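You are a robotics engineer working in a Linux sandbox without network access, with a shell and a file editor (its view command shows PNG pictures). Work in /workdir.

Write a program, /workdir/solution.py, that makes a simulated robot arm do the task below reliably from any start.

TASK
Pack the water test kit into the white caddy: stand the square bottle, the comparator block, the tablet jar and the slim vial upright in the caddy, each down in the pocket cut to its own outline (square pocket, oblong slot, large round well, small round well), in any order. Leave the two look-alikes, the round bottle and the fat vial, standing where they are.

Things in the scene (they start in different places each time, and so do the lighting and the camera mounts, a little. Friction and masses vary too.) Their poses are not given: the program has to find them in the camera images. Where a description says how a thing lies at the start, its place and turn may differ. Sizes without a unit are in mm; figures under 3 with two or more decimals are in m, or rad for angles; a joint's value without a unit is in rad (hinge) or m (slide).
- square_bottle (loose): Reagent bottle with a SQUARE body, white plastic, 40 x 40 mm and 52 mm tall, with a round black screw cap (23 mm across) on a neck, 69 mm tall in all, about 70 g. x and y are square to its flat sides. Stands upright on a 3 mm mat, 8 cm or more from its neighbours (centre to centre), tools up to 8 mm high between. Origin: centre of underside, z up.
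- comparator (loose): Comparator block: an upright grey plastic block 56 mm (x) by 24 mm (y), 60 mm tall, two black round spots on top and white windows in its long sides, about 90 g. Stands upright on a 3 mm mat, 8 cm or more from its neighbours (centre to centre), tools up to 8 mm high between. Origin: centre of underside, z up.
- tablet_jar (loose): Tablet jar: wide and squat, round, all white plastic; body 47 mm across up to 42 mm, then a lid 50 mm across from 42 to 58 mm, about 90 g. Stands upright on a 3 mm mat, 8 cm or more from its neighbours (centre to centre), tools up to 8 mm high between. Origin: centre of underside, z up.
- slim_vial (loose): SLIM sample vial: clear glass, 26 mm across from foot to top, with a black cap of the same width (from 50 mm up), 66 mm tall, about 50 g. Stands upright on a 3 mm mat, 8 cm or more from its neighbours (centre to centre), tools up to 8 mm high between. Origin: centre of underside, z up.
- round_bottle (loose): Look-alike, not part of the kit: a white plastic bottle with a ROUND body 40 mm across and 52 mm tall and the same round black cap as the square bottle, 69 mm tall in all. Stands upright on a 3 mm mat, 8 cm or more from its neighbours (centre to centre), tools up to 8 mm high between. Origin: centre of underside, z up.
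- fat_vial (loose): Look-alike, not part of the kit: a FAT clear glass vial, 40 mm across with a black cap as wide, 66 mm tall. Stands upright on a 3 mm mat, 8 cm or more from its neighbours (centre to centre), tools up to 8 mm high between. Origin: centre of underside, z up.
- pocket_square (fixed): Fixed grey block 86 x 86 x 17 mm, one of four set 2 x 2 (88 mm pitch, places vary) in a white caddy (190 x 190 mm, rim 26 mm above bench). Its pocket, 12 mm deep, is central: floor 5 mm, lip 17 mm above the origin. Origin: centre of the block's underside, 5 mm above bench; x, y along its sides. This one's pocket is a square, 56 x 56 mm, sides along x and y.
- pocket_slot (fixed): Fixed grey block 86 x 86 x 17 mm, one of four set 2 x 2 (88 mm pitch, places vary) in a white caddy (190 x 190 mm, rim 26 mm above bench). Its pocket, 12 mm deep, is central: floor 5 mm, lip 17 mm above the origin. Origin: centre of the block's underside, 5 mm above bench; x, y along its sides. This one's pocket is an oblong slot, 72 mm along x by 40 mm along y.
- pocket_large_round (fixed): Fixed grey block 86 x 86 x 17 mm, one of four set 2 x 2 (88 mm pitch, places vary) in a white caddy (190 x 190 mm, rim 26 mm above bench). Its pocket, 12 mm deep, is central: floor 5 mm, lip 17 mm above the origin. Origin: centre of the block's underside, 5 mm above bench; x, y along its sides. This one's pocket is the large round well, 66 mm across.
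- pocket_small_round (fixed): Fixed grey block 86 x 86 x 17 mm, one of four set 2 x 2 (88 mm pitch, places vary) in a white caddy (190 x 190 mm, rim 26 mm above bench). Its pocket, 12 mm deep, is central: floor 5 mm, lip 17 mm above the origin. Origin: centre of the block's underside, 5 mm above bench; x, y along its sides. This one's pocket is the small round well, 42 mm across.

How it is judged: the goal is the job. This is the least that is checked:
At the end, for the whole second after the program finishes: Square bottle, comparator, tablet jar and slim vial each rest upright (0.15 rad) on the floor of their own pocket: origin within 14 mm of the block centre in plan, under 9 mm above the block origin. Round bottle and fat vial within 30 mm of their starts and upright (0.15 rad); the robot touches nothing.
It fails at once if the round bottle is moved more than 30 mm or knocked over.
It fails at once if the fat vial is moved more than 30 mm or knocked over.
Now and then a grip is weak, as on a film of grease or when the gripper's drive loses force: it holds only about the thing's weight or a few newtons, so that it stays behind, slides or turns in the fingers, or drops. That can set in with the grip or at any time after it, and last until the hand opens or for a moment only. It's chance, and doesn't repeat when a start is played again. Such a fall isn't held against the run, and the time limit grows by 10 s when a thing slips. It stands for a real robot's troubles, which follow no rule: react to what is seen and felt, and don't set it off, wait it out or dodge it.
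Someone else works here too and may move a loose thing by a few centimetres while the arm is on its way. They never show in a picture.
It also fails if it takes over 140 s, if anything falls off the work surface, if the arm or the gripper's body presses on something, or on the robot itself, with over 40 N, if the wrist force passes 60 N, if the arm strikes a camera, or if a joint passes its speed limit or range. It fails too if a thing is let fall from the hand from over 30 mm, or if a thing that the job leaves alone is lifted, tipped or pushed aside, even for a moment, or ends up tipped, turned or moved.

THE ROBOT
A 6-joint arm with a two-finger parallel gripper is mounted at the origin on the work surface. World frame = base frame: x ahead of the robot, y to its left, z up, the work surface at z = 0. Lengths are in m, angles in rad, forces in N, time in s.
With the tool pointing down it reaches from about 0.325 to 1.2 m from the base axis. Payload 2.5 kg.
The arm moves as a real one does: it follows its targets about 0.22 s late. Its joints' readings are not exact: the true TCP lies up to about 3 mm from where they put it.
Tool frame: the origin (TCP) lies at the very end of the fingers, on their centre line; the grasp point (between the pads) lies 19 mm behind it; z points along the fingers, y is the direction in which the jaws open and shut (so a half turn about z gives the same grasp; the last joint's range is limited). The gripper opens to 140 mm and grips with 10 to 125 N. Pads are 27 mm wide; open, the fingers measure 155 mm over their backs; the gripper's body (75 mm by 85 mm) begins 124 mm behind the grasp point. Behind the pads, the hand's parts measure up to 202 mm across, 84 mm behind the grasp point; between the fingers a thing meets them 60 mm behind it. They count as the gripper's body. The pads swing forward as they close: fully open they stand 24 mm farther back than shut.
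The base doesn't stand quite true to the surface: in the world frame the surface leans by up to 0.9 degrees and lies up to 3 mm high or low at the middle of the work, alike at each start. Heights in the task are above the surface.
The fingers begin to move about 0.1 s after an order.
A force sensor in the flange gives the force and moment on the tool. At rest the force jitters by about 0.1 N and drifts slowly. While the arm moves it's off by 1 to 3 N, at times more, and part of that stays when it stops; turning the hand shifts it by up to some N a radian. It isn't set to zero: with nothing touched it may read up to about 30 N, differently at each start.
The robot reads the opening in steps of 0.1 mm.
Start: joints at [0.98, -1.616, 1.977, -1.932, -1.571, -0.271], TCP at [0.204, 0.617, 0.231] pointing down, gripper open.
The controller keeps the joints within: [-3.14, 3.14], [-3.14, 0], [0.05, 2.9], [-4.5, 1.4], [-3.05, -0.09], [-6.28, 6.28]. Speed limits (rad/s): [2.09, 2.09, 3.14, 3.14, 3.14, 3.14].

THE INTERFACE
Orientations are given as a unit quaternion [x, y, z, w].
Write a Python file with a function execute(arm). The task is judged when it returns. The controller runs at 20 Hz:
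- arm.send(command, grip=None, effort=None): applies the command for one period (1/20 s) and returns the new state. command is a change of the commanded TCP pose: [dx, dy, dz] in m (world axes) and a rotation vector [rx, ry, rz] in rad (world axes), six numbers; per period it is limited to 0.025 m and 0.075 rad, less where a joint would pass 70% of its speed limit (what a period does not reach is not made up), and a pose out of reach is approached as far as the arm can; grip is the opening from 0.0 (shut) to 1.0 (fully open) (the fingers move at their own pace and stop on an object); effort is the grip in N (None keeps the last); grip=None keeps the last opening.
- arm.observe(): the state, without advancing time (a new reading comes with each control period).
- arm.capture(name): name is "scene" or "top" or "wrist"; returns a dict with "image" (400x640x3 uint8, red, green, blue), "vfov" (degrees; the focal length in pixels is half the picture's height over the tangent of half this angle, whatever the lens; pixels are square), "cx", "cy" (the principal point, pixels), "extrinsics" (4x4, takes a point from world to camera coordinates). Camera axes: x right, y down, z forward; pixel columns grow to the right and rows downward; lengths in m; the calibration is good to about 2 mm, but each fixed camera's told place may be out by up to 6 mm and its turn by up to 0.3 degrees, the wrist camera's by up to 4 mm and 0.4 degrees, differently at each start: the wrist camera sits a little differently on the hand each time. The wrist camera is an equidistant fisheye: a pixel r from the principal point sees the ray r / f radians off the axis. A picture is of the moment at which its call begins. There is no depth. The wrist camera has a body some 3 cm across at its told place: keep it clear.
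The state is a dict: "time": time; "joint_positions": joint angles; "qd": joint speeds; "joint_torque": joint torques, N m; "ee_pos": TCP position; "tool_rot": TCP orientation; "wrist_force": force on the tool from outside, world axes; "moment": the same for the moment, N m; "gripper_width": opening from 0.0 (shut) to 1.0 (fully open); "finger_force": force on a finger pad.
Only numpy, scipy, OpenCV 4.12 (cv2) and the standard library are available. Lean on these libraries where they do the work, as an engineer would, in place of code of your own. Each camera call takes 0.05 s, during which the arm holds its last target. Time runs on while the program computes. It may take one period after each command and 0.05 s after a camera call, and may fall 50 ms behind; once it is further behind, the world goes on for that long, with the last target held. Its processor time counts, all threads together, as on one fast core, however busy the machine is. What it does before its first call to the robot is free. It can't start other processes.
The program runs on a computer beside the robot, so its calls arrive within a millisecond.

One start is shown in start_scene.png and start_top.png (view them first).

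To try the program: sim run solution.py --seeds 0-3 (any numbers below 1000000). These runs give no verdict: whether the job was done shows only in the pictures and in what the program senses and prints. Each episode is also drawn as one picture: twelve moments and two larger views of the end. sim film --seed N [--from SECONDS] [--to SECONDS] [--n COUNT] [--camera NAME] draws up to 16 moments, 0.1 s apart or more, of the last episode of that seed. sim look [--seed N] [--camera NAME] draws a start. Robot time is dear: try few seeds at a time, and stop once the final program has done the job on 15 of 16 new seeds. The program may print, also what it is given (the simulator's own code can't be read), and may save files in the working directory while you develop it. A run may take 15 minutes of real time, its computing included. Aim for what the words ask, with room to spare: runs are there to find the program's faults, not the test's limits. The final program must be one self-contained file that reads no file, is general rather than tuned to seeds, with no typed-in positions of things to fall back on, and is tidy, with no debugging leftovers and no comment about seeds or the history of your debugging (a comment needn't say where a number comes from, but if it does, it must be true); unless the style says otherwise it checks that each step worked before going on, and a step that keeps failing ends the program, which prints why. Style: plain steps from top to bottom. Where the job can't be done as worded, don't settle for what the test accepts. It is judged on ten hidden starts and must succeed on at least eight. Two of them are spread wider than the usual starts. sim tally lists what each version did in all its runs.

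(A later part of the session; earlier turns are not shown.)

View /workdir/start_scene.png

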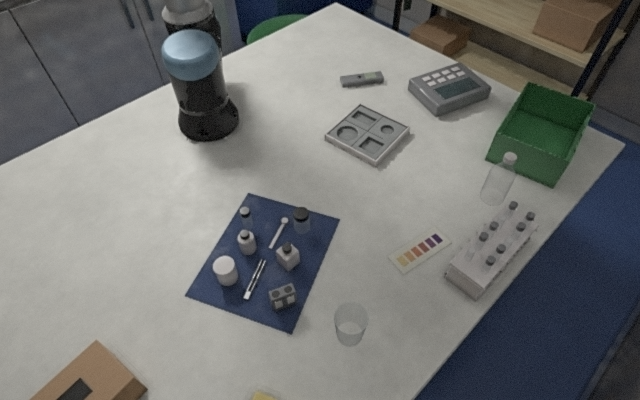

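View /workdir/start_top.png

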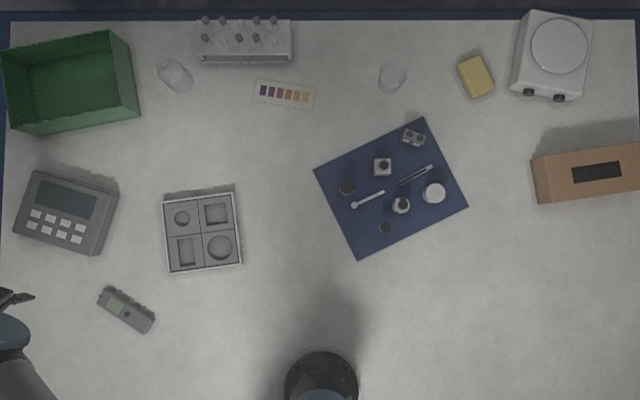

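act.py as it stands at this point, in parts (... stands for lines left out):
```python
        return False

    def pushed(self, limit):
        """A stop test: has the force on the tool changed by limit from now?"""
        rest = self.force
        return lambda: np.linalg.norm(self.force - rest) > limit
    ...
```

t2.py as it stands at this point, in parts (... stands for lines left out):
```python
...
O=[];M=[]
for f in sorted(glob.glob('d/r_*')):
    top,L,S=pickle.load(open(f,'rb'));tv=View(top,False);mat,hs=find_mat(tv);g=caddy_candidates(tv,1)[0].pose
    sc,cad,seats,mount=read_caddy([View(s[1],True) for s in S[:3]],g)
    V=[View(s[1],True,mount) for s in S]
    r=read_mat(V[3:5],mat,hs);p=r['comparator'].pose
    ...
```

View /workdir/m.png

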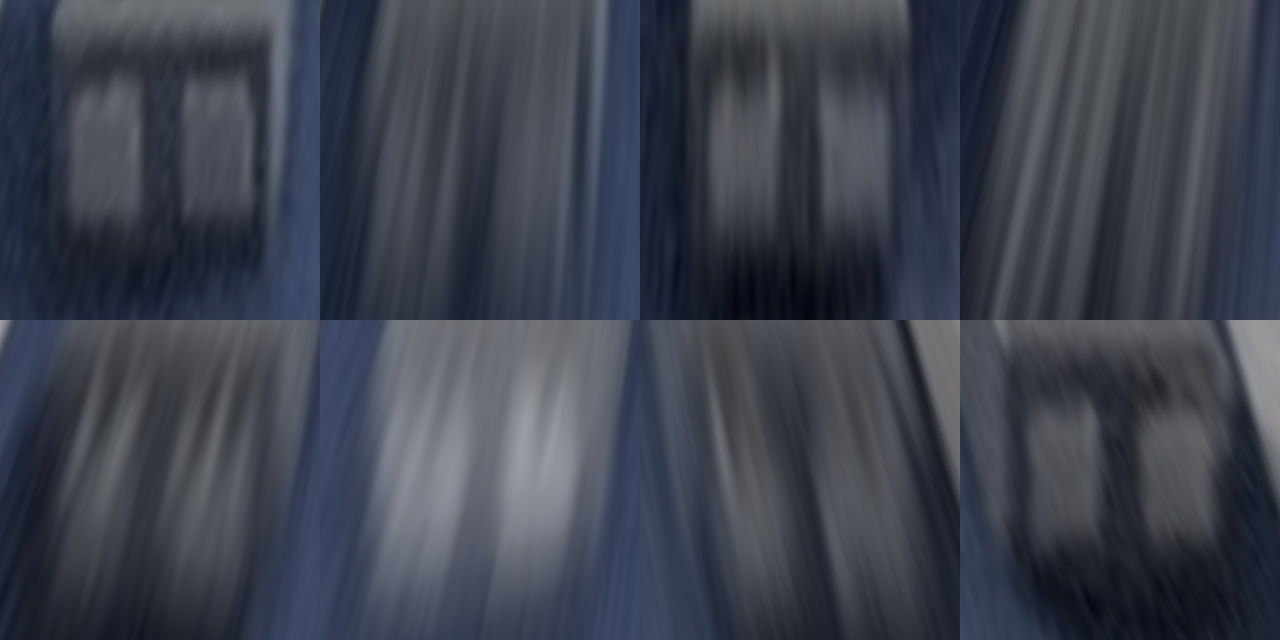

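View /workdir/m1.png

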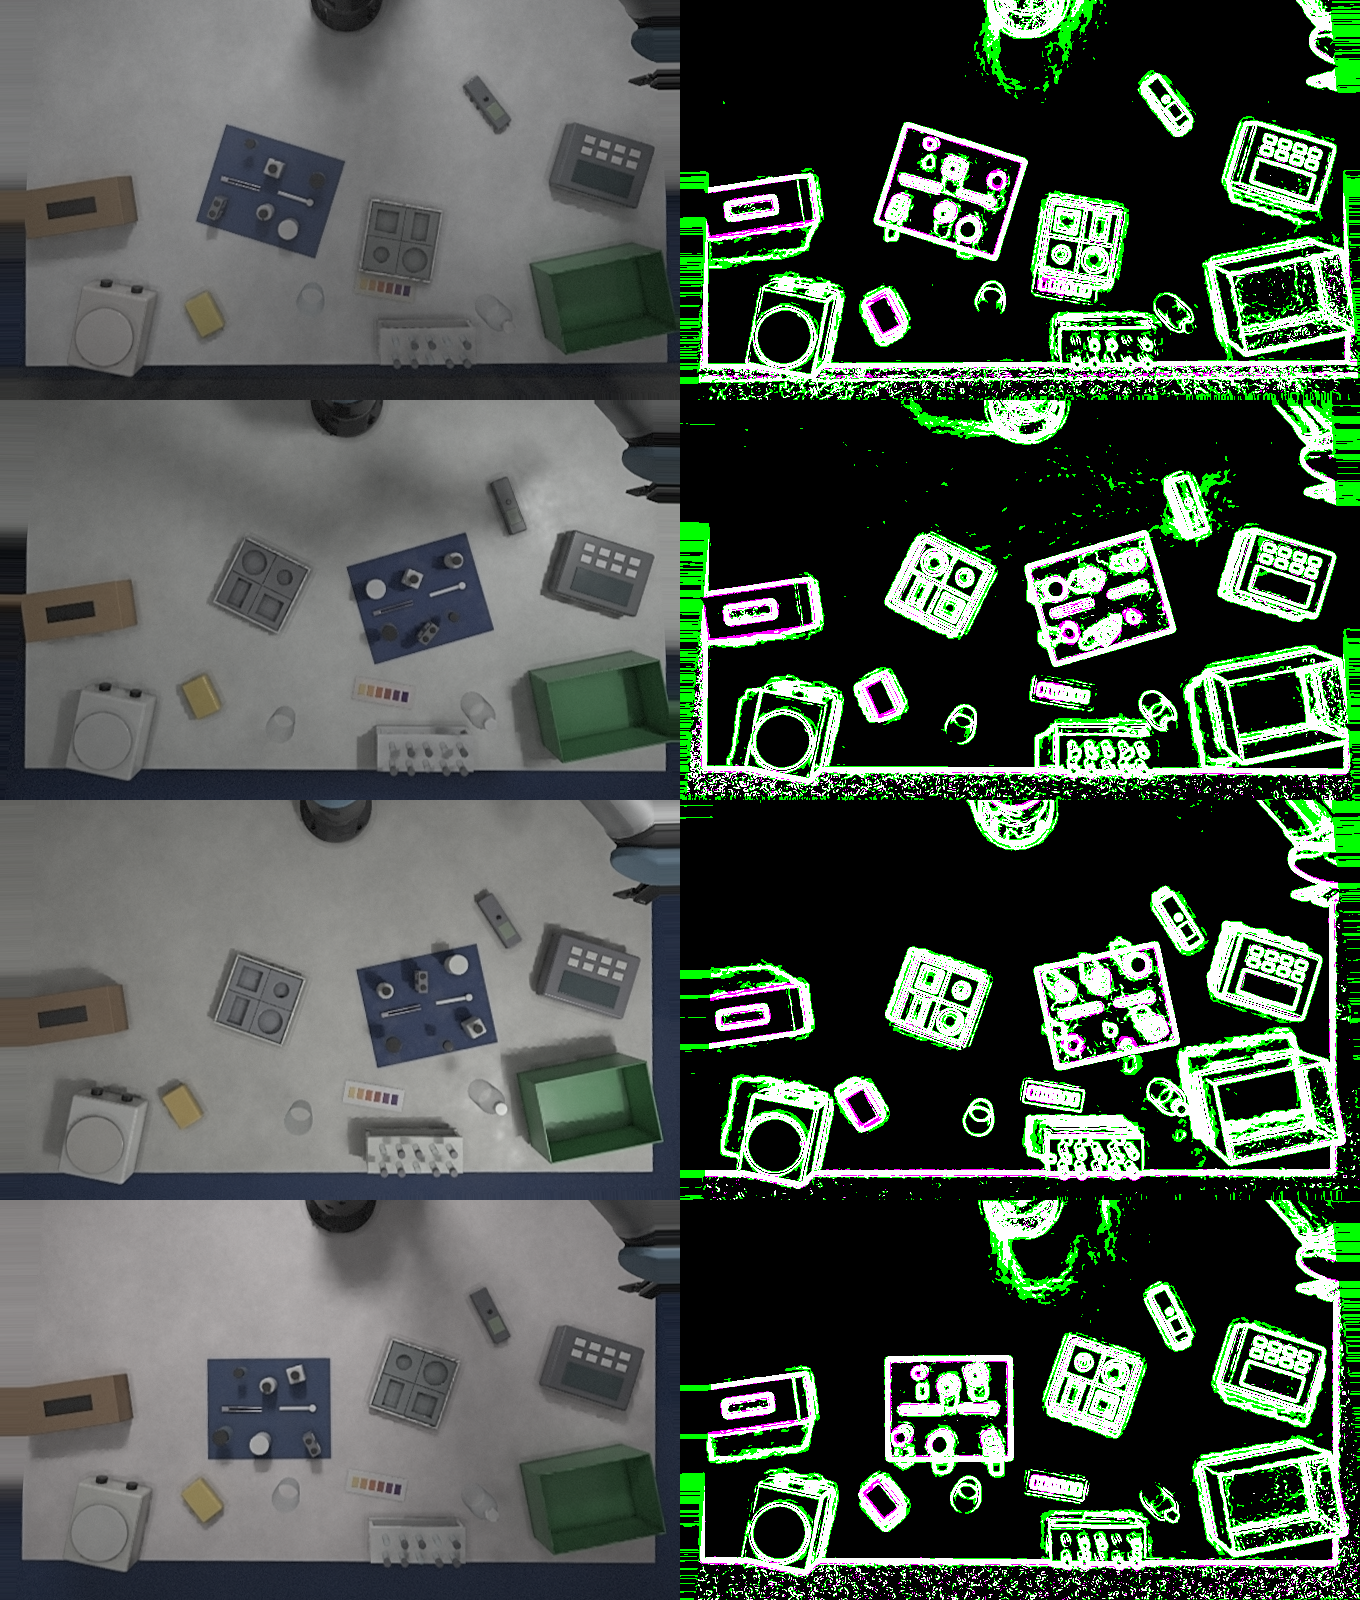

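```bash
cd /workdir; python3 - <<'E'
s=open('vis.py').read()
s=s.replace('''import itertools
''','''"""Pack the water test kit into its caddy.

The top camera finds the mat, the caddy and the clutter. The wrist camera then
measures each thing by fitting a model of its edges to the pictures. The steps
of the job are at the end of the file, with execute() last.
"""
import itertools
''',1)
s=s.replace('''from scipy.spatial.transform''','''from scipy.sparse import coo_matrix
from scipy.sparse.csgraph import dijkstra
from scipy.spatial.transform''')
s=s.replace('''

# ---------------------------------------------------------------- shapes
''','''

class Setback(Exception):
    """A step did not work, but may after a fresh look."""


class Failure(Exception):
    """The job cannot go on."""


# ---------------------------------------------------------------- shapes
''').replace("UP = np.array([0.0, 0.0, 1.0])\n\n\n\n","UP = np.array([0.0, 0.0, 1.0])\n\n\n")
s=s.replace('''MAT_TOP, POCKET''','''CADDY_HALF = 95 * MM
MAT_TOP, POCKET''')
s=s.replace('''    @property
    def yaw(self):
        return np.arctan2(self.rot[1, 0], self.rot[0, 0])
''','''    def raised(self, height):
        return Pose(self.pos + height * UP, self.rot)

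    @property
    def yaw(self):
        return heading(self.rot[:, 0])

    @property
    def tilt(self):
        return np.arccos(np.clip(self.rot[2, 2], -1, 1))
''')
s=s.replace('''def line(start''','''def heading(vector):
    return np.arctan2(vector[1], vector[0])


def wrap(angle, period=2 * np.pi):
    return (angle + period / 2) % period - period / 2


def apart(a, b):
    return np.hypot(*(a.pos - b.pos)[:2])


def line(start''')
s=s[:s.rindex('\n\ndef apart')]
s=s.replace('''        edges += [ring((8.5,), 60, x) for x in (-14, 14)]
''','''        edges += [ring((8.5,), 60, x) for x in (-14, 14)]
        edges += [ring((9, 18), y, x, 32)[::2, [0, 2, 1, 3, 5, 4]] for x in (-14, 14) for y in (-12, 12)]
''')
s=s.replace('''def visible_edges(''','''def corners(name, pose):
    """Points that span a thing at the given pose."""
    return pose.apply(FIXED_EDGES[name][:, :3])


def resting(name, rot, place):
    """The pose of a thing turned by rot, with its middle over place and its lowest point at its height."""
    points = FIXED_EDGES[name][:, :3] @ rot.T
    return Pose(place - np.r_[30 * MM * rot[:2, 2], points[:, 2].min()], rot)


def visible_edges(''')
s=s.replace("ring((93, 93)","ring((92.5, 92.5)")
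s=s.replace("mount=np.zeros(6)):","mount=np.zeros(6), half=340):").replace("self.half = 340","self.half = half")
s=s.replace("        self.colour = cv2.remap","        colour = cv2.remap").replace("np.float32(self.colour)","np.float32(colour)")
s=s.replace('''    def snap(self''','''    def ignore(self, points):
        """Wipe out the edges of something already accounted for, which the given points span."""
        covered = np.zeros_like(self.valid, np.uint8)
        cv2.fillConvexPoly(covered, cv2.convexHull(np.int32(self.project(points)[:, ::-1])), 1)
        self.edginess[:, cv2.dilate(covered, np.ones((5, 5))) > 0] = 0

    def snap(self''')
s=s.replace('''ON_THE_FLOOR = np.diag([10 * MM, 10 * MM, 0, 0, 0, 0.3])[[0, 1, 5]]
HEIGHT_FREE = np.diag([10 * MM, 10 * MM, 5 * MM, 0, 0, 0.3])[[0, 1, 2, 5]]
''','''ALL_FREE = np.diag([10 * MM, 10 * MM, 5 * MM, 0.1, 0.1, 0.3])
HEIGHT_FREE, ON_THE_FLOOR = ALL_FREE[[0, 1, 2, 5]], ALL_FREE[[0, 1, 5]]
''')
s=s.replace('''def find_mat(top):''','''def fallen(name, tilts):
    """The ways a thing can lean or lie at the given tilts."""
    spins = (0, np.pi / 2) if name == "comparator" else (0,)
    return [resting(name, turn(way * UP) @ turn([0, tilt, 0]) @ turn(spin * UP), np.zeros(3))
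            for tilt in tilts for way in np.linspace(0, 2 * np.pi, 36 if tilt > 1 else 16, endpoint=False)
            for spin in spins]


def find_mat(top):''')
s=s.replace("Centre, yaw of the long side and half sizes of the blue mat.","The blue mat's pose, x along its long side, and its half sizes.")
s=s.replace("    return best and best[1:]","    if not best:\n        raise Failure(\"the top camera shows no mat\")\n    return best[1:]")
s=s.replace("        _, peak, _, (col, row) = cv2.minMaxLoc(best)","        col, row = cv2.minMaxLoc(best)[3]")
s=s.replace("poses.append(Sighting(peak, Pose(np.array([x, y, 0]), turn(yaws[scores[:, row, col].argmax()] * UP))))","poses.append(Pose(np.array([x, y, 0]), turn(yaws[scores[:, row, col].argmax()] * UP)))")
s=s.replace("    DBG.append(scores.max(axis=2))\n","").replace("DBG=[]\n","\n").replace("    DBG.append(options)\n","")
s=s.replace("if choices else None","if choices else {}")
open('part1.py','w').write(s.rstrip()+'\n')
E
cat > part2.py <<'E'


# ---------------------------------------------------------------- the bench

class Bench:
    """What is known of the work place, and the free ways through it."""

    CELL = 10 * MM

    def __init__(self, top, mat, mat_half, caddy, seats, things):
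        self.top, self.mat, self.mat_half, self.caddy, self.seats, self.things = top, mat, mat_half, caddy, seats, things
        self.grid = np.dstack(np.meshgrid(np.arange(0.1, 1.0, self.CELL), np.arange(-0.7, 0.7, self.CELL), 0, indexing="ij"))
        _, blobs, stats, _ = cv2.connectedComponentsWithStats(np.uint8(top.edginess.max(axis=0) > 0.2))
        marks = (blobs > 0) & (stats[blobs, cv2.CC_STAT_AREA] > 30) | ~top.valid
        places = top.on_plane(np.moveaxis(np.indices(marks.shape), 0, -1), 0)
        marks &= (self.off_mat(places) > 20 * MM) & (self.off_caddy(places) > 25 * MM)
        self.clutter = cv2.distanceTransform(np.uint8(~marks), cv2.DIST_L2, 5) * top.camera.pos[2] / top.focal

    def off_mat(self, points):
        return (abs(self.mat.local(points)[..., :2]) - self.mat_half).max(axis=-1)

    def off_caddy(self, points):
        return abs(self.caddy.local(points)[..., :2]).max(axis=-1) - CADDY_HALF

    def off_clutter(self, points):
        return map_coordinates(self.clutter, np.moveaxis(self.top.project(points * [1, 1, 0]), -1, 0), order=1)

    def off_things(self, points, but):
        """Distance in plan from the nearest loose thing other than the one named."""
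        angles = np.linspace(0, 2 * np.pi, 24, endpoint=False)
        ways = np.array([np.cos(angles), np.sin(angles), 0 * angles])
        return np.min([(points @ ways - (corners(name, pose) @ ways).max(axis=0)).max(axis=-1)
                       for name, pose in self.things.items() if name != but], axis=0)

    def off_everything(self, points, but):
        return np.min([self.off_mat(points), self.off_caddy(points), self.off_clutter(points),
                       self.off_things(points, but)], axis=0)

    def on_bench(self, point):
        """The point on the bare bench below the given one."""
        span = (self.mat.pos - self.caddy.pos)[:2]
        share = (point - self.caddy.pos)[:2] @ span / (span @ span)
        return np.r_[point[:2], np.interp(share, [0, 1], [self.caddy.pos[2], self.mat.pos[2] - MAT_TOP])]

    def clear_spot(self, name):
        """A bare place near the thing with room for the hand to lean either way, and that way."""
        spots = self.grid[::2, ::2].reshape(-1, 3)
        reach = np.linalg.norm(spots, axis=1)
        sideways = np.cross(UP, spots) / reach[:, None]
        lean = spots + np.linspace(-0.22, 0.22, 9)[:, None, None] * sideways
        room = np.min([self.off_everything(spots, name), self.off_things(spots, name) - 0.06,
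                       self.off_things(lean, name).min(axis=0), self.off_clutter(lean).min(axis=0) + 0.02], axis=0)
        merit = np.minimum(room, 0.07) - 0.05 * np.linalg.norm(spots - self.things[name].pos, axis=1)
        best = np.argmax(np.where((reach > 0.37) & (reach < 0.7), merit, -1))
        if room[best] < 0.04:
            raise Failure(f"no bare place to put the {name} down")
        return self.on_bench(spots[best]), sideways[best]

    def route(self, name, start, end, radius):
        """A way in plan that keeps well off other things, and whether it is wide enough to pass between them."""
        def room(points):
            return np.minimum(self.off_things(points, name), self.off_clutter(points)) - radius

        points = self.grid.reshape(-1, 3)
        cost = 1 + (0.03 / np.maximum(room(points), 4 * MM)) ** 2 + 2 * (self.off_caddy(points) < radius)
        cost += 100 * (np.linalg.norm(points, axis=1) < 0.34)
        index = np.arange(len(points)).reshape(self.grid.shape[:2])
        hops = [(1, 0), (0, 1), (1, 1), (1, -1), (2, 1), (2, -1), (1, 2), (1, -2)]
        a = np.tile(index[:-2, 2:-2].ravel(), len(hops))
        b = np.concatenate([index[:-2, 2:-2].ravel() + i * index.shape[1] + j for i, j in hops])
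        graph = coo_matrix(((cost[a] + cost[b]) * np.linalg.norm(points[a] - points[b], axis=1), (a, b)), (len(points),) * 2)
        first, last = (np.linalg.norm((points - p)[:, :2], axis=1).argmin() for p in (start, end))
        _, following = dijkstra(graph.tocsr(), directed=False, indices=last, return_predecessors=True)
        chain = [first]
        while following[chain[-1]] >= 0:
            chain.append(following[chain[-1]])
        path = np.vstack([start, points[chain[1:-1]], end]) * [1, 1, 0]
        path = gaussian_filter1d(np.pad(path, ((6, 6), (0, 0)), "reflect", reflect_type="odd"), 1.3, axis=0)[6:-6]
        rooms = room(path)
        return path, rooms.min() > min(12 * MM, rooms[0] - 2 * MM, rooms[-1] - 2 * MM)


# ---------------------------------------------------------------- the arm

PERIOD, FULL_OPENING, GRIP_FORCE = 0.05, 140 * MM, 18
PAD_HALF_WIDTH, PAD_THICKNESS = 13.5 * MM, 7.5 * MM
HOVER, LOOK_OPENING = 110 * MM, 100 * MM
CARRY_BETWEEN, CARRY_OVER = 52 * MM, 100 * MM
GRIP_POINT, GRIP_DEPTH = np.array([0, 0, 36 * MM]), 12 * MM
CREEP = 0.012
UPRIGHT = 0.15


def tool_down(pos, yaw):
    return Pose(np.asarray(pos, float), turn(yaw * UP) @ np.diag([1.0, -1.0, -1.0]))


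def rotation_between(start, end):
    return Rotation.from_matrix(end @ start.T).as_rotvec()


class Robot:
    """Smooth and guarded moves, the gripper and the wrist camera."""

    def __init__(self, arm):
        self.arm, self.state, self.mount = arm, arm.observe(), np.zeros(6)
        self.target = self.pose

    @property
    def pose(self):
        return Pose(np.array(self.state["ee_pos"]), Rotation.from_quat(self.state["tool_rot"]).as_matrix())

    @property
    def opening(self):
        return self.state["gripper_width"] * FULL_OPENING

    def step(self, target, **gripper):
        shift, spin = target.pos - self.target.pos, rotation_between(self.target.rot, target.rot)
        command = np.r_[shift, spin] / max(1, np.linalg.norm(shift) / 0.024, np.linalg.norm(spin) / 0.072)
        self.state = self.arm.send(command, **gripper)
        self.target = self.target.nudged(command)

    def move(self, goal, speed=0.4, spin_speed=1.3, via=(), stop=lambda: False):
        """Move through the via points and come to rest at goal. Halts and returns False once stop() is true."""
        for _ in range(3):
            start = self.target
            path = np.vstack([start.pos, *via, goal.pos])
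            along = np.r_[0, np.cumsum(np.linalg.norm(np.diff(path, axis=0), axis=1))]
            spin = rotation_between(start.rot, goal.rot)
            cruise = int(max(along[-1] / speed, np.linalg.norm(spin) / spin_speed) / PERIOD) + 1
            shares = np.cumsum(np.convolve(np.ones(cruise) / cruise, np.ones(5) / 5))
            for count, share in enumerate(np.r_[shares, np.ones(25)]):
                pos = np.array([np.interp(share * along[-1], along, axis) for axis in path.T])
                self.step(Pose(pos, turn(share * spin) @ start.rot))
                if stop():
                    self.halt()
                    return False
                if (count >= len(shares) and np.linalg.norm(self.pose.pos - goal.pos) < MM
                        and np.linalg.norm(rotation_between(self.pose.rot, goal.rot)) < 0.005):
                    return True
            self.target, via, speed, spin_speed = self.pose, (), speed / 2, spin_speed / 2
        raise Failure(f"the arm cannot reach {goal.pos.round(3)}")

    def halt(self):
        here = self.pose
        for _ in range(6):
            self.step(here)

    def pushed(self, limit):
        """A stop test: has the force on the tool changed by limit from now?"""
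        rest = np.array(self.state["wrist_force"])
        return lambda: np.linalg.norm(self.state["wrist_force"] - rest) > limit

    def open_to(self, opening, wait=True):
        self.step(self.target, grip=opening / FULL_OPENING)
        for _ in range(25 if wait else 0):
            if abs(self.opening - opening) < 2 * MM:
                break
            self.step(self.target)

    def close(self):
        self.step(self.target, grip=0.0, effort=GRIP_FORCE)
        widths = []
        while len(widths) < 6 or (np.ptp(widths[-3:]) > 0.3 * MM and len(widths) < 25):
            self.step(self.target)
            widths.append(self.opening)

    def look(self, half=340):
        return View(self.arm.capture("wrist"), True, self.mount, half)

    def look_from(self, place, offset, yaw):
        """Take a picture with the tool at an offset from place, the offset turned with the tool."""
        self.move(tool_down(place + turn(yaw * UP) @ offset, yaw))
        return self.look()


class Grip:
    """A thing in the hand, watched by finger force, opening and wrist camera."""

    def __init__(self, robot, name, pose, width):
        robot.close()
        if abs(robot.opening - width) > 4 * MM:
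            raise Setback(f"the fingers closed to {robot.opening / MM:.0f} mm, not {width / MM:.0f} mm")
        self.robot, self.name, self.width = robot, name, robot.opening
        self.hold = robot.pose.inverse().times(pose)
        self.weak, self.slide, self.ticks = False, 0.0, 0

    @property
    def pose(self):
        """Where the thing is if it has not slid."""
        return self.robot.target.times(self.hold)

    def tool_for(self, pose):
        return pose.times(self.hold.inverse())

    def lost(self):
        return abs(self.robot.opening - self.width) > 4 * MM

    def measure_slide(self):
        """How far the thing has slid down between the pads."""
        pose = self.robot.pose.times(self.hold)
        drops = [Pose(-drop * MM * UP, pose.rot) for drop in range(0, 46, 3)]
        found = search([self.robot.look(half=120)], self.name, pose.pos, MM, drops, MM)
        slides = [pose.pos[2] - s.pose.pos[2] for s in found]
        in_place = max(s.score for s, slide in zip(found, slides) if slide < 4 * MM)
        self.slide = slides[0] if found[0].score > in_place + 0.08 else 0.0
        return self.slide

    def failing(self):
        """A stop test: has the grip weakened, or the thing slid or gone?"""
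        self.ticks += 1
        if self.ticks % 6 == 0:
            self.measure_slide()
        self.weak |= self.robot.state["finger_force"] < 0.7 * GRIP_FORCE
        return self.weak or self.slide > 0 or self.lost()


# ---------------------------------------------------------------- steps: looking

def survey_caddy(robot, top):
    """Measure the caddy from three turns of the hand, which also calibrates the wrist camera."""
    for guess in caddy_candidates(top, 3):
        views = [robot.look_from(guess.pos, [-0.045, 0, height], yaw) for yaw, height in ((1.2, 0.16), (0, 0.22), (-1.2, 0.16))]
        score, caddy, seats, mount = read_caddy(views, guess)
        if score > 0.4:
            robot.mount = mount
            return caddy, seats
    raise Failure("no caddy with the four pockets was found")


def survey_mat(robot, mat, mat_half):
    """Tell the six things apart and measure them. Returns them, and the mat at its measured height."""
    yaw = wrap(mat.yaw + np.pi / 2, np.pi)
    first = np.sign(robot.pose.pos[1] - mat.pos[1])
    for back, side, height in ((0.05, 0.06, 0.22), (0.02, 0.09, 0.25), (0.08, 0.04, 0.25)):
        views = [robot.look_from(mat.pos, [-back, way * side, height], yaw) for way in (first, -first)]
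        found = read_mat(views, mat, mat_half)
        if found and min(s.score for s in found.values()) > 0.35:
            level = np.median([s.pose.pos[2] for s in found.values()])
            things = {name: fit(views, name, pose.raised(level - pose.pos[2]), ON_THE_FLOOR).pose
                      for name, (_, pose) in found.items()}
            return mat.raised(level - mat.pos[2]), things
    raise Failure("the six things on the mat could not all be made out")


def refresh(robot, bench, name):
    """Look again at a thing and its neighbours, any of which may have been moved. Returns how far it was out."""
    view, before, missing = robot.look(), bench.things[name], []
    for other, pose in bench.things.items():
        if apart(pose, before) < 0.15:
            seen = fit([view], other, pose, ON_THE_FLOOR)
            if seen.score > 0.42:
                bench.things[other] = seen.pose if other == name else pose
                view.ignore(corners(other, seen.pose))
            else:
                missing.append(other)
    for other in sorted(missing, key=lambda other: other != name):
        pose = bench.things[other]
        turns = standing(other) if pose.tilt < UPRIGHT else [Pose(np.zeros(3), turn(a * UP)) for a in (-0.2, 0, 0.2)]
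        rough = search([view], other, pose.pos, 0.06, [Pose(t.pos, t.rot @ pose.rot) for t in turns])[0]
        seen = fit([view], other, rough.pose, ON_THE_FLOOR)
        needed = 0.3 if apart(seen.pose, pose) < 3 * MM else 0.42 if other == name else 0.52
        if seen.score > needed and bench.off_things(seen.pose.apply(GRIP_POINT), other) > 10 * MM:
            bench.things[other] = seen.pose
            view.ignore(corners(other, seen.pose))
        elif other == name:
            raise Setback("it is not where it was last seen")
    return apart(bench.things[name], before)


def find_again(robot, bench, name):
    """Find a thing near its last known place, standing, leaning or lying."""
    place, yaw = bench.on_bench(bench.things[name].apply(GRIP_POINT)), robot.target.yaw
    robot.open_to(FULL_OPENING, wait=False)
    views, best = [], Sighting(0, None)
    for offsets, tiles in ((([0, 0.07, 0.16], [-0.11, -0.05, 0.16]), [0]),
                           (([-0.04, -0.05, 0.32], [-0.08, 0.09, 0.32]), [-0.24, -0.12, 0, 0.12, 0.24])):
        views = [robot.look_from(place, offset, yaw) for offset in offsets]
        for view, (other, pose) in itertools.product(views, bench.things.items()):
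            if other != name:
                view.ignore(corners(other, pose))
        flat, rough = standing(name) + fallen(name, [np.pi / 2]), []
        for x, y in itertools.product(tiles, tiles):
            centre = bench.on_bench(place + [x, y, 0])
            levels = [MAT_TOP / 2] * (bench.off_caddy(centre) > -0.04) + [POCKET_FLOOR, POCKET_LIP] * (bench.off_caddy(centre) < 0.05)
            rests = flat + (fallen(name, [0.3, 0.6, 0.9, 1.3]) if x == y == 0 else [])
            for level in levels:
                rough += search(views, name, centre + level * UP, 0.065, rests, 3 * MM)[:6]
        rough.sort(key=lambda s: -s.score)
        best = max([best] + [fit(views, name, s.pose, ALL_FREE) for s in rough[:14]], key=lambda s: s.score)
        if best.score > 0.42:
            break
    if best.score < 0.35:
        raise Failure(f"the {name} cannot be found")
    bench.things[name] = best.pose


def is_seated(bench, name):
    pose, seat = bench.things[name], bench.seats[name]
    return pose.tilt < 0.1 and apart(pose, seat) < 11 * MM and abs(pose.pos[2] - seat.pos[2]) < 7 * MM


def confirm_seated(robot, bench, name, views):
    """Check that the pictures show the thing standing on the floor of its pocket."""
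    rough = search(views, name, bench.seats[name].pos, 15 * MM, standing(name), 1.5 * MM)[0]
    score, bench.things[name] = fit(views, name, rough.pose, ON_THE_FLOOR)
    return score > 0.38 and is_seated(bench, name)


# ---------------------------------------------------------------- steps: handling

Grasp = namedtuple("Grasp", "tool width opening")


def choose_grasp(robot, bench, name):
    """The grasp from above whose fingers keep best clear of the neighbours."""
    pose, options = bench.things[name], []
    centre, points = pose.apply(GRIP_POINT), corners(name, pose)
    if name in SYMMETRY:
        jaws = [axis for axis in pose.rot.T[:2] if abs(axis[2]) < abs(pose.rot[2, :2]).min() + UPRIGHT]
    elif pose.tilt > UPRIGHT:
        jaws = [np.cross(UP, pose.rot[:, 2])]
    else:
        jaws = [turn(robot.target.yaw * UP + a * UP)[:, 1] for a in np.arange(12) * np.pi / 12]
    for jaw, flip, margin in itertools.product(jaws, (-1, 1), np.array([12, 8, 5]) * MM):
        tool = tool_down(centre, heading(jaw) + flip * np.pi / 2)
        width = np.ptp(points @ jaw) / np.linalg.norm(jaw)
        outer = width / 2 + margin + PAD_THICKNESS
        pads = tool.apply(np.array([[x * PAD_HALF_WIDTH, y * outer, 0] for x in (-1, 0, 1) for y in (-1, 1)]))
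        knuckles = tool.apply(np.array([[0, y * (outer + 0.035), 0] for y in (-1, 1)]))
        room = bench.off_things(pads, name).min()
        height = max(centre[2] - GRIP_DEPTH, points[:, 2].min() + 6 * MM)
        if bench.off_caddy(pads).min() < 5 * MM:
            height = max(height, bench.caddy.pos[2] + CADDY_RIM + 5 * MM)
        swing = wrap(tool.yaw - robot.target.yaw)
        winding = max(0, abs(robot.state["joint_positions"][5] - swing) - 1.8)
        merit = (min(room, 15 * MM) + 1.2 * min(margin, room) + 0.2 * min(bench.off_clutter(knuckles).min(), 0.03)
                 - 0.1 * width - 2 * MM * abs(swing) - 6 * MM * winding)
        options.append((merit, room, Grasp(tool.raised(height - centre[2]), width, width + 2 * margin)))
    _, room, grasp = max(options, key=lambda option: option[0])
    if room < 2 * MM:
        raise Setback("there is no room for the fingers beside it")
    return grasp


def pick_up(robot, bench, name):
    """Come down over a thing in stages, looking at each, and close the fingers on it."""
    for _ in range(4):
        grasp = choose_grasp(robot, bench, name)
        robot.open_to(LOOK_OPENING, wait=False)
        robot.move(Pose(bench.on_bench(grasp.tool.pos) + HOVER * UP, grasp.tool.rot))
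        if refresh(robot, bench, name) > 10 * MM:
            continue
        grasp = choose_grasp(robot, bench, name)
        robot.open_to(grasp.opening)
        top = corners(name, bench.things[name])[:, 2].max()
        above = grasp.tool.raised(top + 10 * MM - grasp.tool.pos[2])
        if apart(above, robot.target) > 3 * MM or abs(wrap(above.yaw - robot.target.yaw)) > 0.1:
            robot.move(above.raised(robot.target.pos[2] - above.pos[2]))
        if not robot.move(above, 0.15, stop=robot.pushed(10)):
            raise Setback("the fingers met something above it")
        if refresh(robot, bench, name) < 3 * MM:
            lower_fingers(robot, grasp.tool, bench.things[name].tilt > UPRIGHT)
            if refresh(robot, bench, name) > 6 * MM:
                raise Setback("it moved as the fingers came down")
            return Grip(robot, name, bench.things[name], grasp.width)
        rise(robot, bench)
    raise Setback("it is in a new place at every look")


def lower_fingers(robot, tool, near_floor):
    """Lower the open fingers round a thing, feeling for the floor if they will end close to it."""
    first = tool.raised(min(10 * MM, robot.target.pos[2] - tool.pos[2])) if near_floor else tool
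    if not robot.move(first, 0.09, stop=robot.pushed(8)):
        raise Setback("the fingers met something on the way down")
    if near_floor and not robot.move(tool, CREEP * 0.7, stop=robot.pushed(3)):
        robot.move(robot.target.raised(2 * MM))


def rise(robot, bench):
    """Draw the fingers back along their own line, then go up to hover height, pointing down."""
    if robot.target.rot[2, 2] > -0.95:
        robot.move(Pose(robot.target.apply(np.array([0, 0, -0.06])), robot.target.rot), 0.15)
    above = bench.on_bench(robot.target.pos) + HOVER * UP
    if robot.target.pos[2] < above[2] - MM:
        robot.move(Pose(above, robot.target.rot), 0.25)
    if robot.target.rot[2, 2] > -0.999:
        robot.move(tool_down(robot.target.pos, heading(robot.target.rot[:, 1]) + np.pi / 2), spin_speed=0.8)


def set_down(robot, bench, grip, goal):
    """Lower the held thing to goal until it is felt to land. Returns how far above goal that was."""
    tool = grip.tool_for(goal)
    gap = max(robot.target.pos[2] - tool.pos[2], 0)
    early = gap if grip.lost() else min(gap, grip.measure_slide() + 8 * MM)
    if robot.move(tool.raised(early), 0.1, stop=robot.pushed(8)):
        robot.move(tool.raised(-5 * MM), CREEP, stop=robot.pushed(3))
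    bench.things[grip.name] = goal
    return robot.target.pos[2] - tool.pos[2]


def let_go(robot, bench, grip):
    robot.open_to(grip.width + 16 * MM)
    rise(robot, bench)


def abandon(robot, bench, grip, floor, why):
    """Put whatever is still in the hand straight down on the floor below it, and report a setback."""
    pose = grip.pose
    bench.things[grip.name] = pose.raised(floor - corners(grip.name, pose)[:, 2].min())
    for _ in range(4):
        robot.step(robot.target)
    if robot.opening > 15 * MM:
        set_down(robot, bench, grip, bench.things[grip.name])
        let_go(robot, bench, grip)
    raise Setback(why)


def carry(robot, bench, grip, place, swing):
    """Lift the held thing and bring its middle over place, turning it by swing on the way."""
    start, points = robot.target, corners(grip.name, grip.pose)
    radius = max(np.linalg.norm((points - start.pos)[:, :2], axis=1).max(),
                 np.hypot(grip.width / 2 + PAD_THICKNESS, PAD_HALF_WIDTH))
    end = place + turn(swing * UP) @ (start.pos - grip.pose.apply(GRIP_POINT))
    path, wide = bench.route(grip.name, start.pos, end, radius)
    floor = points[:, 2].min()
    lift = max(bench.on_bench(start.pos)[2], bench.on_bench(end)[2]) + (CARRY_BETWEEN if wide else CARRY_OVER) - floor
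    if not robot.move(start.raised(lift), 0.1, stop=grip.failing):
        abandon(robot, bench, grip, floor, "the grip gave way on lifting")
    path[:, 2] = robot.target.pos[2]
    bumped = robot.pushed(15)

    def must_stop():
        failing = grip.failing()
        return grip.lost() or bumped() or (failing and bench.off_everything(robot.pose.pos, grip.name) > radius)

    if not robot.move(Pose(path[-1], turn(swing * UP) @ start.rot), 0.2, 1.0, path[1:-1], must_stop):
        below = bench.on_bench(robot.target.pos)
        floor = below[2] + (POCKET_LIP if bench.off_caddy(below) < 0 else 0)
        abandon(robot, bench, grip, floor, "the grip gave way or the thing was knocked while being carried")


def tip(robot, bench, grip, spot, direction):
    """Turn the held thing until its axis points along direction, and put it down on spot."""
    pose = grip.pose
    pivot = np.cross(pose.rot[:, 2], direction)
    angle = np.arctan2(np.linalg.norm(pivot), pose.rot[:, 2] @ direction)
    goal = resting(grip.name, turn(pivot / (np.linalg.norm(pivot) + 1e-9) * angle) @ pose.rot, spot)
    if not robot.move(grip.tool_for(goal).raised(35 * MM), 0.1, 0.7, stop=grip.lost):
        abandon(robot, bench, grip, spot[2], "it dropped while being turned")
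    set_down(robot, bench, grip, goal)


def stand_up(robot, bench, name):
    """Take a leaning or lying thing to a bare place and stand it up there."""
    spot, sideways = bench.clear_spot(name)
    grip = pick_up(robot, bench, name)
    lean = heading(grip.pose.rot[:, 2])
    swing = wrap(heading(sideways) - lean, np.pi)
    carry(robot, bench, grip, spot, swing)
    if grip.pose.tilt > np.pi / 4:
        # The hand cannot lie flat: lay the thing down and take it again, leaning halfway over its top.
        along = turn((lean + swing) * UP)[:, 0]
        tip(robot, bench, grip, spot, along)
        robot.open_to(grip.width + 12 * MM)
        pose, jaw = bench.things[name], np.cross(UP, along)
        jaw *= np.sign(jaw @ robot.target.rot[:, 1])
        fingers = -(along + UP) / np.sqrt(2)
        pos = pose.apply(np.array([0, 0, 28 * MM]))
        pos[2] = max(pos[2] - 10 * MM, spot[2] + 14 * MM)
        tool = Pose(pos, np.column_stack([np.cross(jaw, fingers), jaw, fingers]))
        robot.move(robot.target.raised(12 * MM))
        robot.move(tool.raised(12 * MM), 0.1, 0.7)
        lower_fingers(robot, tool, near_floor=True)
        grip = Grip(robot, name, pose, grip.width)
        if not robot.move(robot.target.raised(45 * MM), 0.1, stop=grip.failing):
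            abandon(robot, bench, grip, spot[2], "the grip gave way on lifting")
    tip(robot, bench, grip, spot, UP)
    let_go(robot, bench, grip)


def put_in_pocket(robot, bench, name):
    """Take a standing thing to its pocket and check that it stands on the floor there."""
    seat = bench.seats[name]
    grip = pick_up(robot, bench, name)
    swing = wrap(seat.yaw - grip.pose.yaw, SYMMETRY[name]) if name in SYMMETRY else 0.0
    goal = Pose(seat.pos, seat.rot @ turn((grip.pose.yaw + swing - seat.yaw) * UP))
    carry(robot, bench, grip, seat.pos, swing)
    if robot.opening < 15 * MM:
        abandon(robot, bench, grip, seat.pos[2], "it dropped over its pocket")
    short = set_down(robot, bench, grip, goal)
    if not grip.lost() and short - grip.measure_slide() > 10 * MM:
        spot, _ = bench.clear_spot(name)
        carry(robot, bench, grip, spot, 0.0)
        abandon(robot, bench, grip, spot[2], "it landed on the lip of its pocket")
    sound = not grip.failing()
    let_go(robot, bench, grip)
    robot.open_to(LOOK_OPENING)
    if not (sound and confirm_seated(robot, bench, name, [robot.look()])):
        raise Setback("it may not be sitting right in its pocket")


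def pack(robot, bench, name):
    """Get one thing into its pocket, looking for it anew after each setback."""
    for _ in range(7):
        if is_seated(bench, name):
            print(f"{name}: in its pocket")
            return
        try:
            if bench.things[name].tilt > UPRIGHT:
                stand_up(robot, bench, name)
                find_again(robot, bench, name)
            else:
                put_in_pocket(robot, bench, name)
        except Setback as setback:
            print(f"{name}: {setback}")
            if robot.state["finger_force"] > 0.5:
                robot.open_to(robot.opening + 12 * MM)
            rise(robot, bench)
            find_again(robot, bench, name)
    if not is_seated(bench, name):
        raise Failure(f"the {name} is still not in its pocket after repeated tries")


def check_caddy(robot, bench):
    """Look at the whole caddy, and find anew whatever is not seen in its pocket."""
    view = robot.look_from(bench.caddy.pos, [-0.05, 0, 0.18], robot.target.yaw)
    for name in [name for name in POCKETS if not confirm_seated(robot, bench, name, [view])]:
        find_again(robot, bench, name)
    return all(is_seated(bench, name) for name in POCKETS)


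def execute(arm):
    robot = Robot(arm)
    try:
        top = View(arm.capture("top"), fisheye=False)
        mat, mat_half = find_mat(top)
        caddy, seats = survey_caddy(robot, top)
        mat, things = survey_mat(robot, mat, mat_half)
        bench = Bench(top, mat, mat_half, caddy, seats, things)
        for _ in range(2):
            for name in sorted(POCKETS, key=lambda name: apart(things[name], caddy)):
                pack(robot, bench, name)
            if check_caddy(robot, bench):
                print("the kit is packed")
                return
        raise Failure("the last look does not show all four things in their pockets")
    except Failure as failure:
        print(f"stopped: {failure}")
E
cat > dbg.py <<'E'


import pickle,time as _t
np.set_printoptions(precision=4,suppress=True,linewidth=170)
_R=[None];SH=[];LOG=[]
def _fmt(p): return f"{(p.pos*1e3).round(1)} tilt {p.tilt:.2f} yaw {p.yaw:.2f}"
def _say(*a): print(f"  {_R[0].state['time']:.1f}",*a)
_ri=Robot.__init__
def _i(self,arm):
    _ri(self,arm);_R[0]=self
Robot.__init__=_i
_rs=Robot.step
def _s(self,*a,**k):
    _rs(self,*a,**k);LOG.append(self.state)
Robot.step=_s
def _look(self,half=340):
    sh=self.arm.capture("wrist");SH.append((self.state,sh,self.mount,half));return View(sh,True,self.mount,half)
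Robot.look=_look
def _wrap(n,f):
    o=globals()[n]
    def w(*a,**k):
        r=o(*a,**k);f(r,*a);return r
    globals()[n]=w
_sc=[0];FA=[]
_wrap('fit',lambda r,*a:_sc.append(r.score))
_wrap('read_mat',lambda r,*a:_say('mat',{n:round(float(s.score),2) for n,s in r.items()}))
_wrap('read_caddy',lambda r,*a:_say('caddy',round(r[0],2),r[1].pos))
_wrap('refresh',lambda r,ro,b,n:r>.002 and _say('moved',n,round(r*1e3,1)))
_wrap('find_again',lambda r,ro,b,n:(_say('found',n,_fmt(b.things[n]),round(max(_sc[-14:]),2)),FA.append((len(SH),n,dict(b.things)))))
_wrap('set_down',lambda r,ro,b,g,goal:_say('down',g.name,round(r*1e3,1),'slide',round(g.slide*1e3),'weak',g.weak))
_wrap('confirm_seated',lambda r,ro,b,n,v:_say('seat',n,r,round(_sc[-1],2),round(apart(b.things[n],b.seats[n])*1e3,1)))
_ms=Grip.measure_slide
def _m(self):
    r=_ms(self)
    if r>0:_say('slide',round(r*1e3),'ff',round(self.robot.state['finger_force'],1))
    return r
Grip.measure_slide=_m
_ro=Bench.route;RT=[]
def _r(self,*a):
    r=_ro(self,*a);RT.append((a,r,dict(self.things)));_R.append(self)
    if not r[1]:_say('high route')
    return r
Bench.route=_r
_ex=execute
def execute(arm):
    try:_ex(arm)
    finally:
        b=_R[-1];k='%.3f_%.3f'%tuple(b.caddy.pos[:2]) if isinstance(b,Bench) else 'x';print('log',k)
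        pickle.dump((LOG,SH,[(n,m,{k:tuple(v) for k,v in t.items()}) for n,m,t in FA],[(a,r,{k:tuple(v) for k,v in t.items()}) for a,r,t in RT]),open(f'd/s_{k}.pk','wb'))
E
cat > mk.sh <<'E'
cat part1.py part2.py > solution.py; cat solution.py dbg.py > dev.py
E
sed -i 's/self.grid = np.dstack(np.meshgrid(np.arange(0.1, 1.0, self.CELL), np.arange(-0.7, 0.7, self.CELL), 0, indexing="ij"))/self.grid = np.dstack(np.mgrid[0.1:1.0:self.CELL, -0.7:0.7:self.CELL, 0:1])/' part2.py; sh mk.sh
cat > t3.py <<'E'
from solution import *
import pickle,glob,time
np.set_printoptions(precision=2,suppress=True,linewidth=170)
M=[]
for f in sorted(glob.glob('d/r_*')):
    top,L,S=pickle.load(open(f,'rb'));tv=View(top,False);mat,hs=find_mat(tv);g=caddy_candidates(tv,1)[0]
    sc,cad,seats,mount=read_caddy([View(s[1],True) for s in S[:3]],g)
    r=read_mat([View(s[1],True,mount) for s in S[3:5]],mat,hs);print(f,cad.pos*1e3,{n:round(float(s.score),2) for n,s in r.items()})
    b=Bench(tv,mat,hs,cad,seats,{n:s.pose for n,s in r.items()})
    im=np.dstack([np.uint8(np.exp(tv.light)*(b.clutter>0))]*3)
    def pose(s): return Pose(s['ee_pos'],Rotation.from_quat(s['tool_rot']).as_matrix())
    for i,n in enumerate(POCKETS):
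        hold=pose(S[7+6*i][0]).inverse().times(b.things[n])
        for k in (7,8,9):
            s=S[k+6*i];p=pose(s[0]).times(hold);t=time.process_time()
            fo=search([View(s[1],True,mount,120)],n,p.pos,MM,[Pose(-d*MM*UP,p.rot) for d in range(0,46,3)],MM)
            print(n,np.array([x.score for x in sorted(fo,key=lambda x:-x.pose.pos[2])]),round(time.process_time()-t,3))
    for n in sorted(POCKETS,key=lambda n:apart(b.things[n],cad)):
        t=time.process_time();path,w=b.route(n,b.things[n].pos,seats[n].pos,.033);sp=b.clear_spot(n)[0];print(w,time.process_time()-t)
        cv2.polylines(im,[np.int32(tv.project(path)[:,::-1])],False,(0,255,0) if w else (0,0,255));cv2.circle(im,tuple(np.int32(tv.project(sp)[::-1])),4,(255,0,0));b.things[n]=seats[n]
    M.append(im[140:540])
cv2.imwrite('m.png',np.vstack([np.hstack(M[:2]),np.hstack(M[2:])]))
E
OMP_NUM_THREADS=1 python3 t3.py
```

View /workdir/m.png

```text
d/r_0.514.pk [642.69 139.71  -1.92] {'square_bottle': 0.66, 'comparator': 0.7, 'tablet_jar': 0.76, 'slim_vial': 0.46, 'round_bottle': 0.8, 'fat_vial': 0.54}
square_bottle [0.72 0.72 0.63 0.49 0.44 0.4  0.37 0.31 0.3  0.28 0.28 0.26 0.28 0.28 0.29 0.31] 0.008
square_bottle [0.67 0.7  0.61 0.5  0.42 0.36 0.32 0.28 0.26 0.25 0.25 0.24 0.26 0.26 0.28 0.28] 0.008
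square_bottle [0.52 0.53 0.42 0.33 0.3  0.27 0.25 0.25 0.24 0.25 0.25 0.23 0.25 0.24 0.21 0.21] 0.007
comparator [0.45 0.39 0.36 0.34 0.31 0.31 0.29 0.29 0.28 0.25 0.24 0.21 0.21 0.22 0.21 0.21] 0.006
comparator [0.44 0.43 0.38 0.36 0.31 0.3  0.3  0.3  0.26 0.24 0.26 0.22 0.21 0.21 0.2  0.19] 0.006
comparator [0.42 0.4  0.32 0.27 0.26 0.26 0.26 0.25 0.25 0.21 0.21 0.22 0.2  0.18 0.18 0.17] 0.006
tablet_jar [0.59 0.65 0.6  0.47 0.4  0.38 0.36 0.37 0.37 0.37 0.39 0.38 0.4  0.4  0.41 0.38] 0.008
tablet_jar [0.52 0.59 0.58 0.46 0.41 0.37 0.32 0.3  0.29 0.31 0.35 0.37 0.37 0.39 0.35 0.37] 0.008
tablet_jar [0.31 0.39 0.45 0.44 0.33 0.28 0.28 0.26 0.25 0.25 0.26 0.28 0.29 0.29 0.29 0.29] 0.008
slim_vial [0.52 0.53 0.56 0.53 0.44 0.39 0.42 0.42 0.4  0.32 0.33 0.31 0.29 0.3  0.29 0.27] 0.007
slim_vial [0.43 0.5  0.51 0.5  0.35 0.38 0.37 0.39 0.36 0.32 0.3  0.3  0.29 0.28 0.28 0.29] 0.008
slim_vial [0.4  0.43 0.49 0.44 0.33 0.36 0.36 0.38 0.32 0.23 0.25 0.23 0.25 0.23 0.24 0.21] 0.008
True 0.03833257899999998
True 0.037778998999999924
True 0.037647069000000144
True 0.0372995890000003
d/r_0.519.pk [ 484.68 -218.01   -6.64] {'square_bottle': 0.68, 'comparator': 0.69, 'tablet_jar': 0.77, 'slim_vial': 0.6, 'round_bottle': 0.69, 'fat_vial': 0.7}
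square_bottle [0.56 0.57 0.42 0.34 0.34 0.33 0.32 0.3  0.27 0.27 0.28 0.26 0.24 0.25 0.28 0.28] 0.007
square_bottle [0.2  0.22 0.24 0.25 0.22 0.23 0.24 0.27 0.28 0.29 0.31 0.32 0.35 0.35 0.35 0.36] 0.007
square_bottle [0.13 0.16 0.17 0.15 0.11 0.1  0.1  0.1  0.1  0.1  0.09 0.1  0.1  0.12 0.13 0.14] 0.007
comparator [0.44 0.41 0.38 0.3  0.28 0.27 0.28 0.28 0.28 0.27 0.25 0.25 0.25 0.25 0.26 0.28] 0.006
comparator [0.41 0.41 0.37 0.32 0.28 0.3  0.28 0.29 0.28 0.25 0.25 0.22 0.21 0.23 0.22 0.21] 0.006
comparator [0.41 0.42 0.31 0.25 0.18 0.16 0.15 0.15 0.16 0.18 0.15 0.14 0.15 0.14 0.12 0.12] 0.006
tablet_jar [0.62 0.65 0.7  0.55 0.46 0.4  0.37 0.37 0.38 0.41 0.41 0.42 0.43 0.43 0.42 0.4 ] 0.007
tablet_jar [0.55 0.61 0.66 0.51 0.43 0.39 0.36 0.33 0.33 0.35 0.37 0.38 0.4  0.4  0.39 0.38] 0.007
tablet_jar [0.32 0.33 0.36 0.27 0.22 0.22 0.2  0.21 0.2  0.21 0.24 0.23 0.23 0.22 0.16 0.16] 0.008
slim_vial [0.52 0.56 0.45 0.43 0.35 0.36 0.33 0.3  0.25 0.29 0.27 0.28 0.28 0.29 0.28 0.29] 0.007
slim_vial [0.44 0.49 0.41 0.31 0.29 0.28 0.29 0.28 0.21 0.22 0.24 0.22 0.22 0.23 0.23 0.22] 0.007
slim_vial [0.41 0.41 0.34 0.26 0.28 0.34 0.25 0.23 0.18 0.21 0.2  0.21 0.21 0.22 0.21 0.24] 0.007
True 0.03285622599999982
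True 0.031277653999999266
True 0.0323764449999997
True 0.032613744999999916
d/r_0.530.pk [ 512.34 -198.39   -4.01] {'square_bottle': 0.65, 'comparator': 0.7, 'tablet_jar': 0.68, 'slim_vial': 0.57, 'round_bottle': 0.69, 'fat_vial': 0.65}
square_bottle [0.64 0.63 0.55 0.49 0.45 0.42 0.35 0.31 0.29 0.25 0.23 0.23 0.22 0.21 0.24 0.25] 0.007
square_bottle [0.6  0.63 0.58 0.48 0.43 0.4  0.33 0.28 0.26 0.24 0.23 0.2  0.2  0.2  0.23 0.24] 0.007
square_bottle [0.57 0.59 0.43 0.37 0.34 0.28 0.24 0.24 0.22 0.23 0.21 0.2  0.2  0.19 0.2  0.24] 0.007
comparator [0.52 0.53 0.45 0.42 0.39 0.36 0.33 0.32 0.32 0.28 0.28 0.29 0.29 0.3  0.29 0.28] 0.006
comparator [0.51 0.53 0.46 0.44 0.4  0.36 0.36 0.32 0.3  0.29 0.27 0.29 0.26 0.27 0.28 0.27] 0.005
comparator [0.33 0.36 0.27 0.27 0.24 0.23 0.2  0.18 0.17 0.16 0.18 0.16 0.16 0.15 0.15 0.14] 0.006
tablet_jar [0.52 0.56 0.56 0.5  0.37 0.34 0.35 0.34 0.35 0.37 0.39 0.4  0.41 0.42 0.42 0.4 ] 0.007
tablet_jar [0.4  0.41 0.42 0.43 0.35 0.32 0.28 0.27 0.28 0.31 0.33 0.34 0.37 0.38 0.38 0.38] 0.007
tablet_jar [0.32 0.35 0.29 0.23 0.2  0.2  0.17 0.15 0.16 0.16 0.2  0.2  0.19 0.19 0.2  0.16] 0.008
slim_vial [0.44 0.44 0.43 0.41 0.34 0.34 0.34 0.29 0.27 0.26 0.24 0.25 0.27 0.25 0.26 0.27] 0.008
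slim_vial [0.35 0.37 0.38 0.34 0.28 0.29 0.31 0.26 0.22 0.23 0.21 0.2  0.21 0.19 0.19 0.18] 0.008
slim_vial [0.42 0.47 0.41 0.35 0.3  0.33 0.36 0.28 0.27 0.24 0.27 0.26 0.27 0.25 0.26 0.24] 0.007
True 0.032487574999999325
True 0.032362674999999896
True 0.036252457999999876
True 0.03219931499999973
d/r_0.559.pk [493.74 197.1   -8.76] {'square_bottle': 0.62, 'comparator': 0.69, 'tablet_jar': 0.78, 'slim_vial': 0.46, 'round_bottle': 0.74, 'fat_vial': 0.62}
square_bottle [0.63 0.66 0.65 0.52 0.46 0.42 0.39 0.36 0.35 0.36 0.36 0.33 0.34 0.34 0.32 0.33] 0.008
square_bottle [0.56 0.6  0.61 0.49 0.43 0.41 0.37 0.33 0.33 0.34 0.34 0.32 0.31 0.3  0.29 0.29] 0.007
square_bottle [0.38 0.44 0.35 0.29 0.27 0.27 0.21 0.17 0.18 0.19 0.17 0.2  0.17 0.16 0.17 0.18] 0.007
comparator [0.36 0.33 0.27 0.27 0.25 0.25 0.28 0.28 0.27 0.28 0.26 0.25 0.24 0.23 0.23 0.22] 0.006
comparator [0.37 0.36 0.31 0.26 0.25 0.24 0.25 0.26 0.24 0.28 0.24 0.2  0.21 0.19 0.18 0.18] 0.006
comparator [0.41 0.3  0.21 0.2  0.19 0.21 0.2  0.22 0.21 0.2  0.17 0.18 0.15 0.14 0.16 0.16] 0.006
tablet_jar [0.57 0.62 0.6  0.48 0.42 0.38 0.37 0.35 0.35 0.34 0.36 0.38 0.39 0.35 0.34 0.34] 0.008
tablet_jar [0.52 0.57 0.56 0.47 0.41 0.36 0.34 0.31 0.34 0.35 0.35 0.37 0.36 0.35 0.35 0.35] 0.008
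tablet_jar [0.35 0.44 0.49 0.35 0.28 0.25 0.21 0.22 0.24 0.28 0.27 0.29 0.28 0.3  0.28 0.24] 0.008
slim_vial [0.43 0.45 0.51 0.39 0.4  0.38 0.38 0.37 0.31 0.32 0.34 0.31 0.33 0.31 0.3  0.31] 0.008
slim_vial [0.3  0.31 0.34 0.37 0.27 0.27 0.23 0.24 0.23 0.22 0.2  0.2  0.22 0.22 0.22 0.2 ] 0.007
slim_vial [0.28 0.32 0.32 0.41 0.31 0.26 0.25 0.28 0.25 0.24 0.22 0.25 0.25 0.25 0.24 0.22] 0.007
True 0.04182546200000026
True 0.04539412499999962
True 0.04415640399999887
True 0.037580368999998726
```

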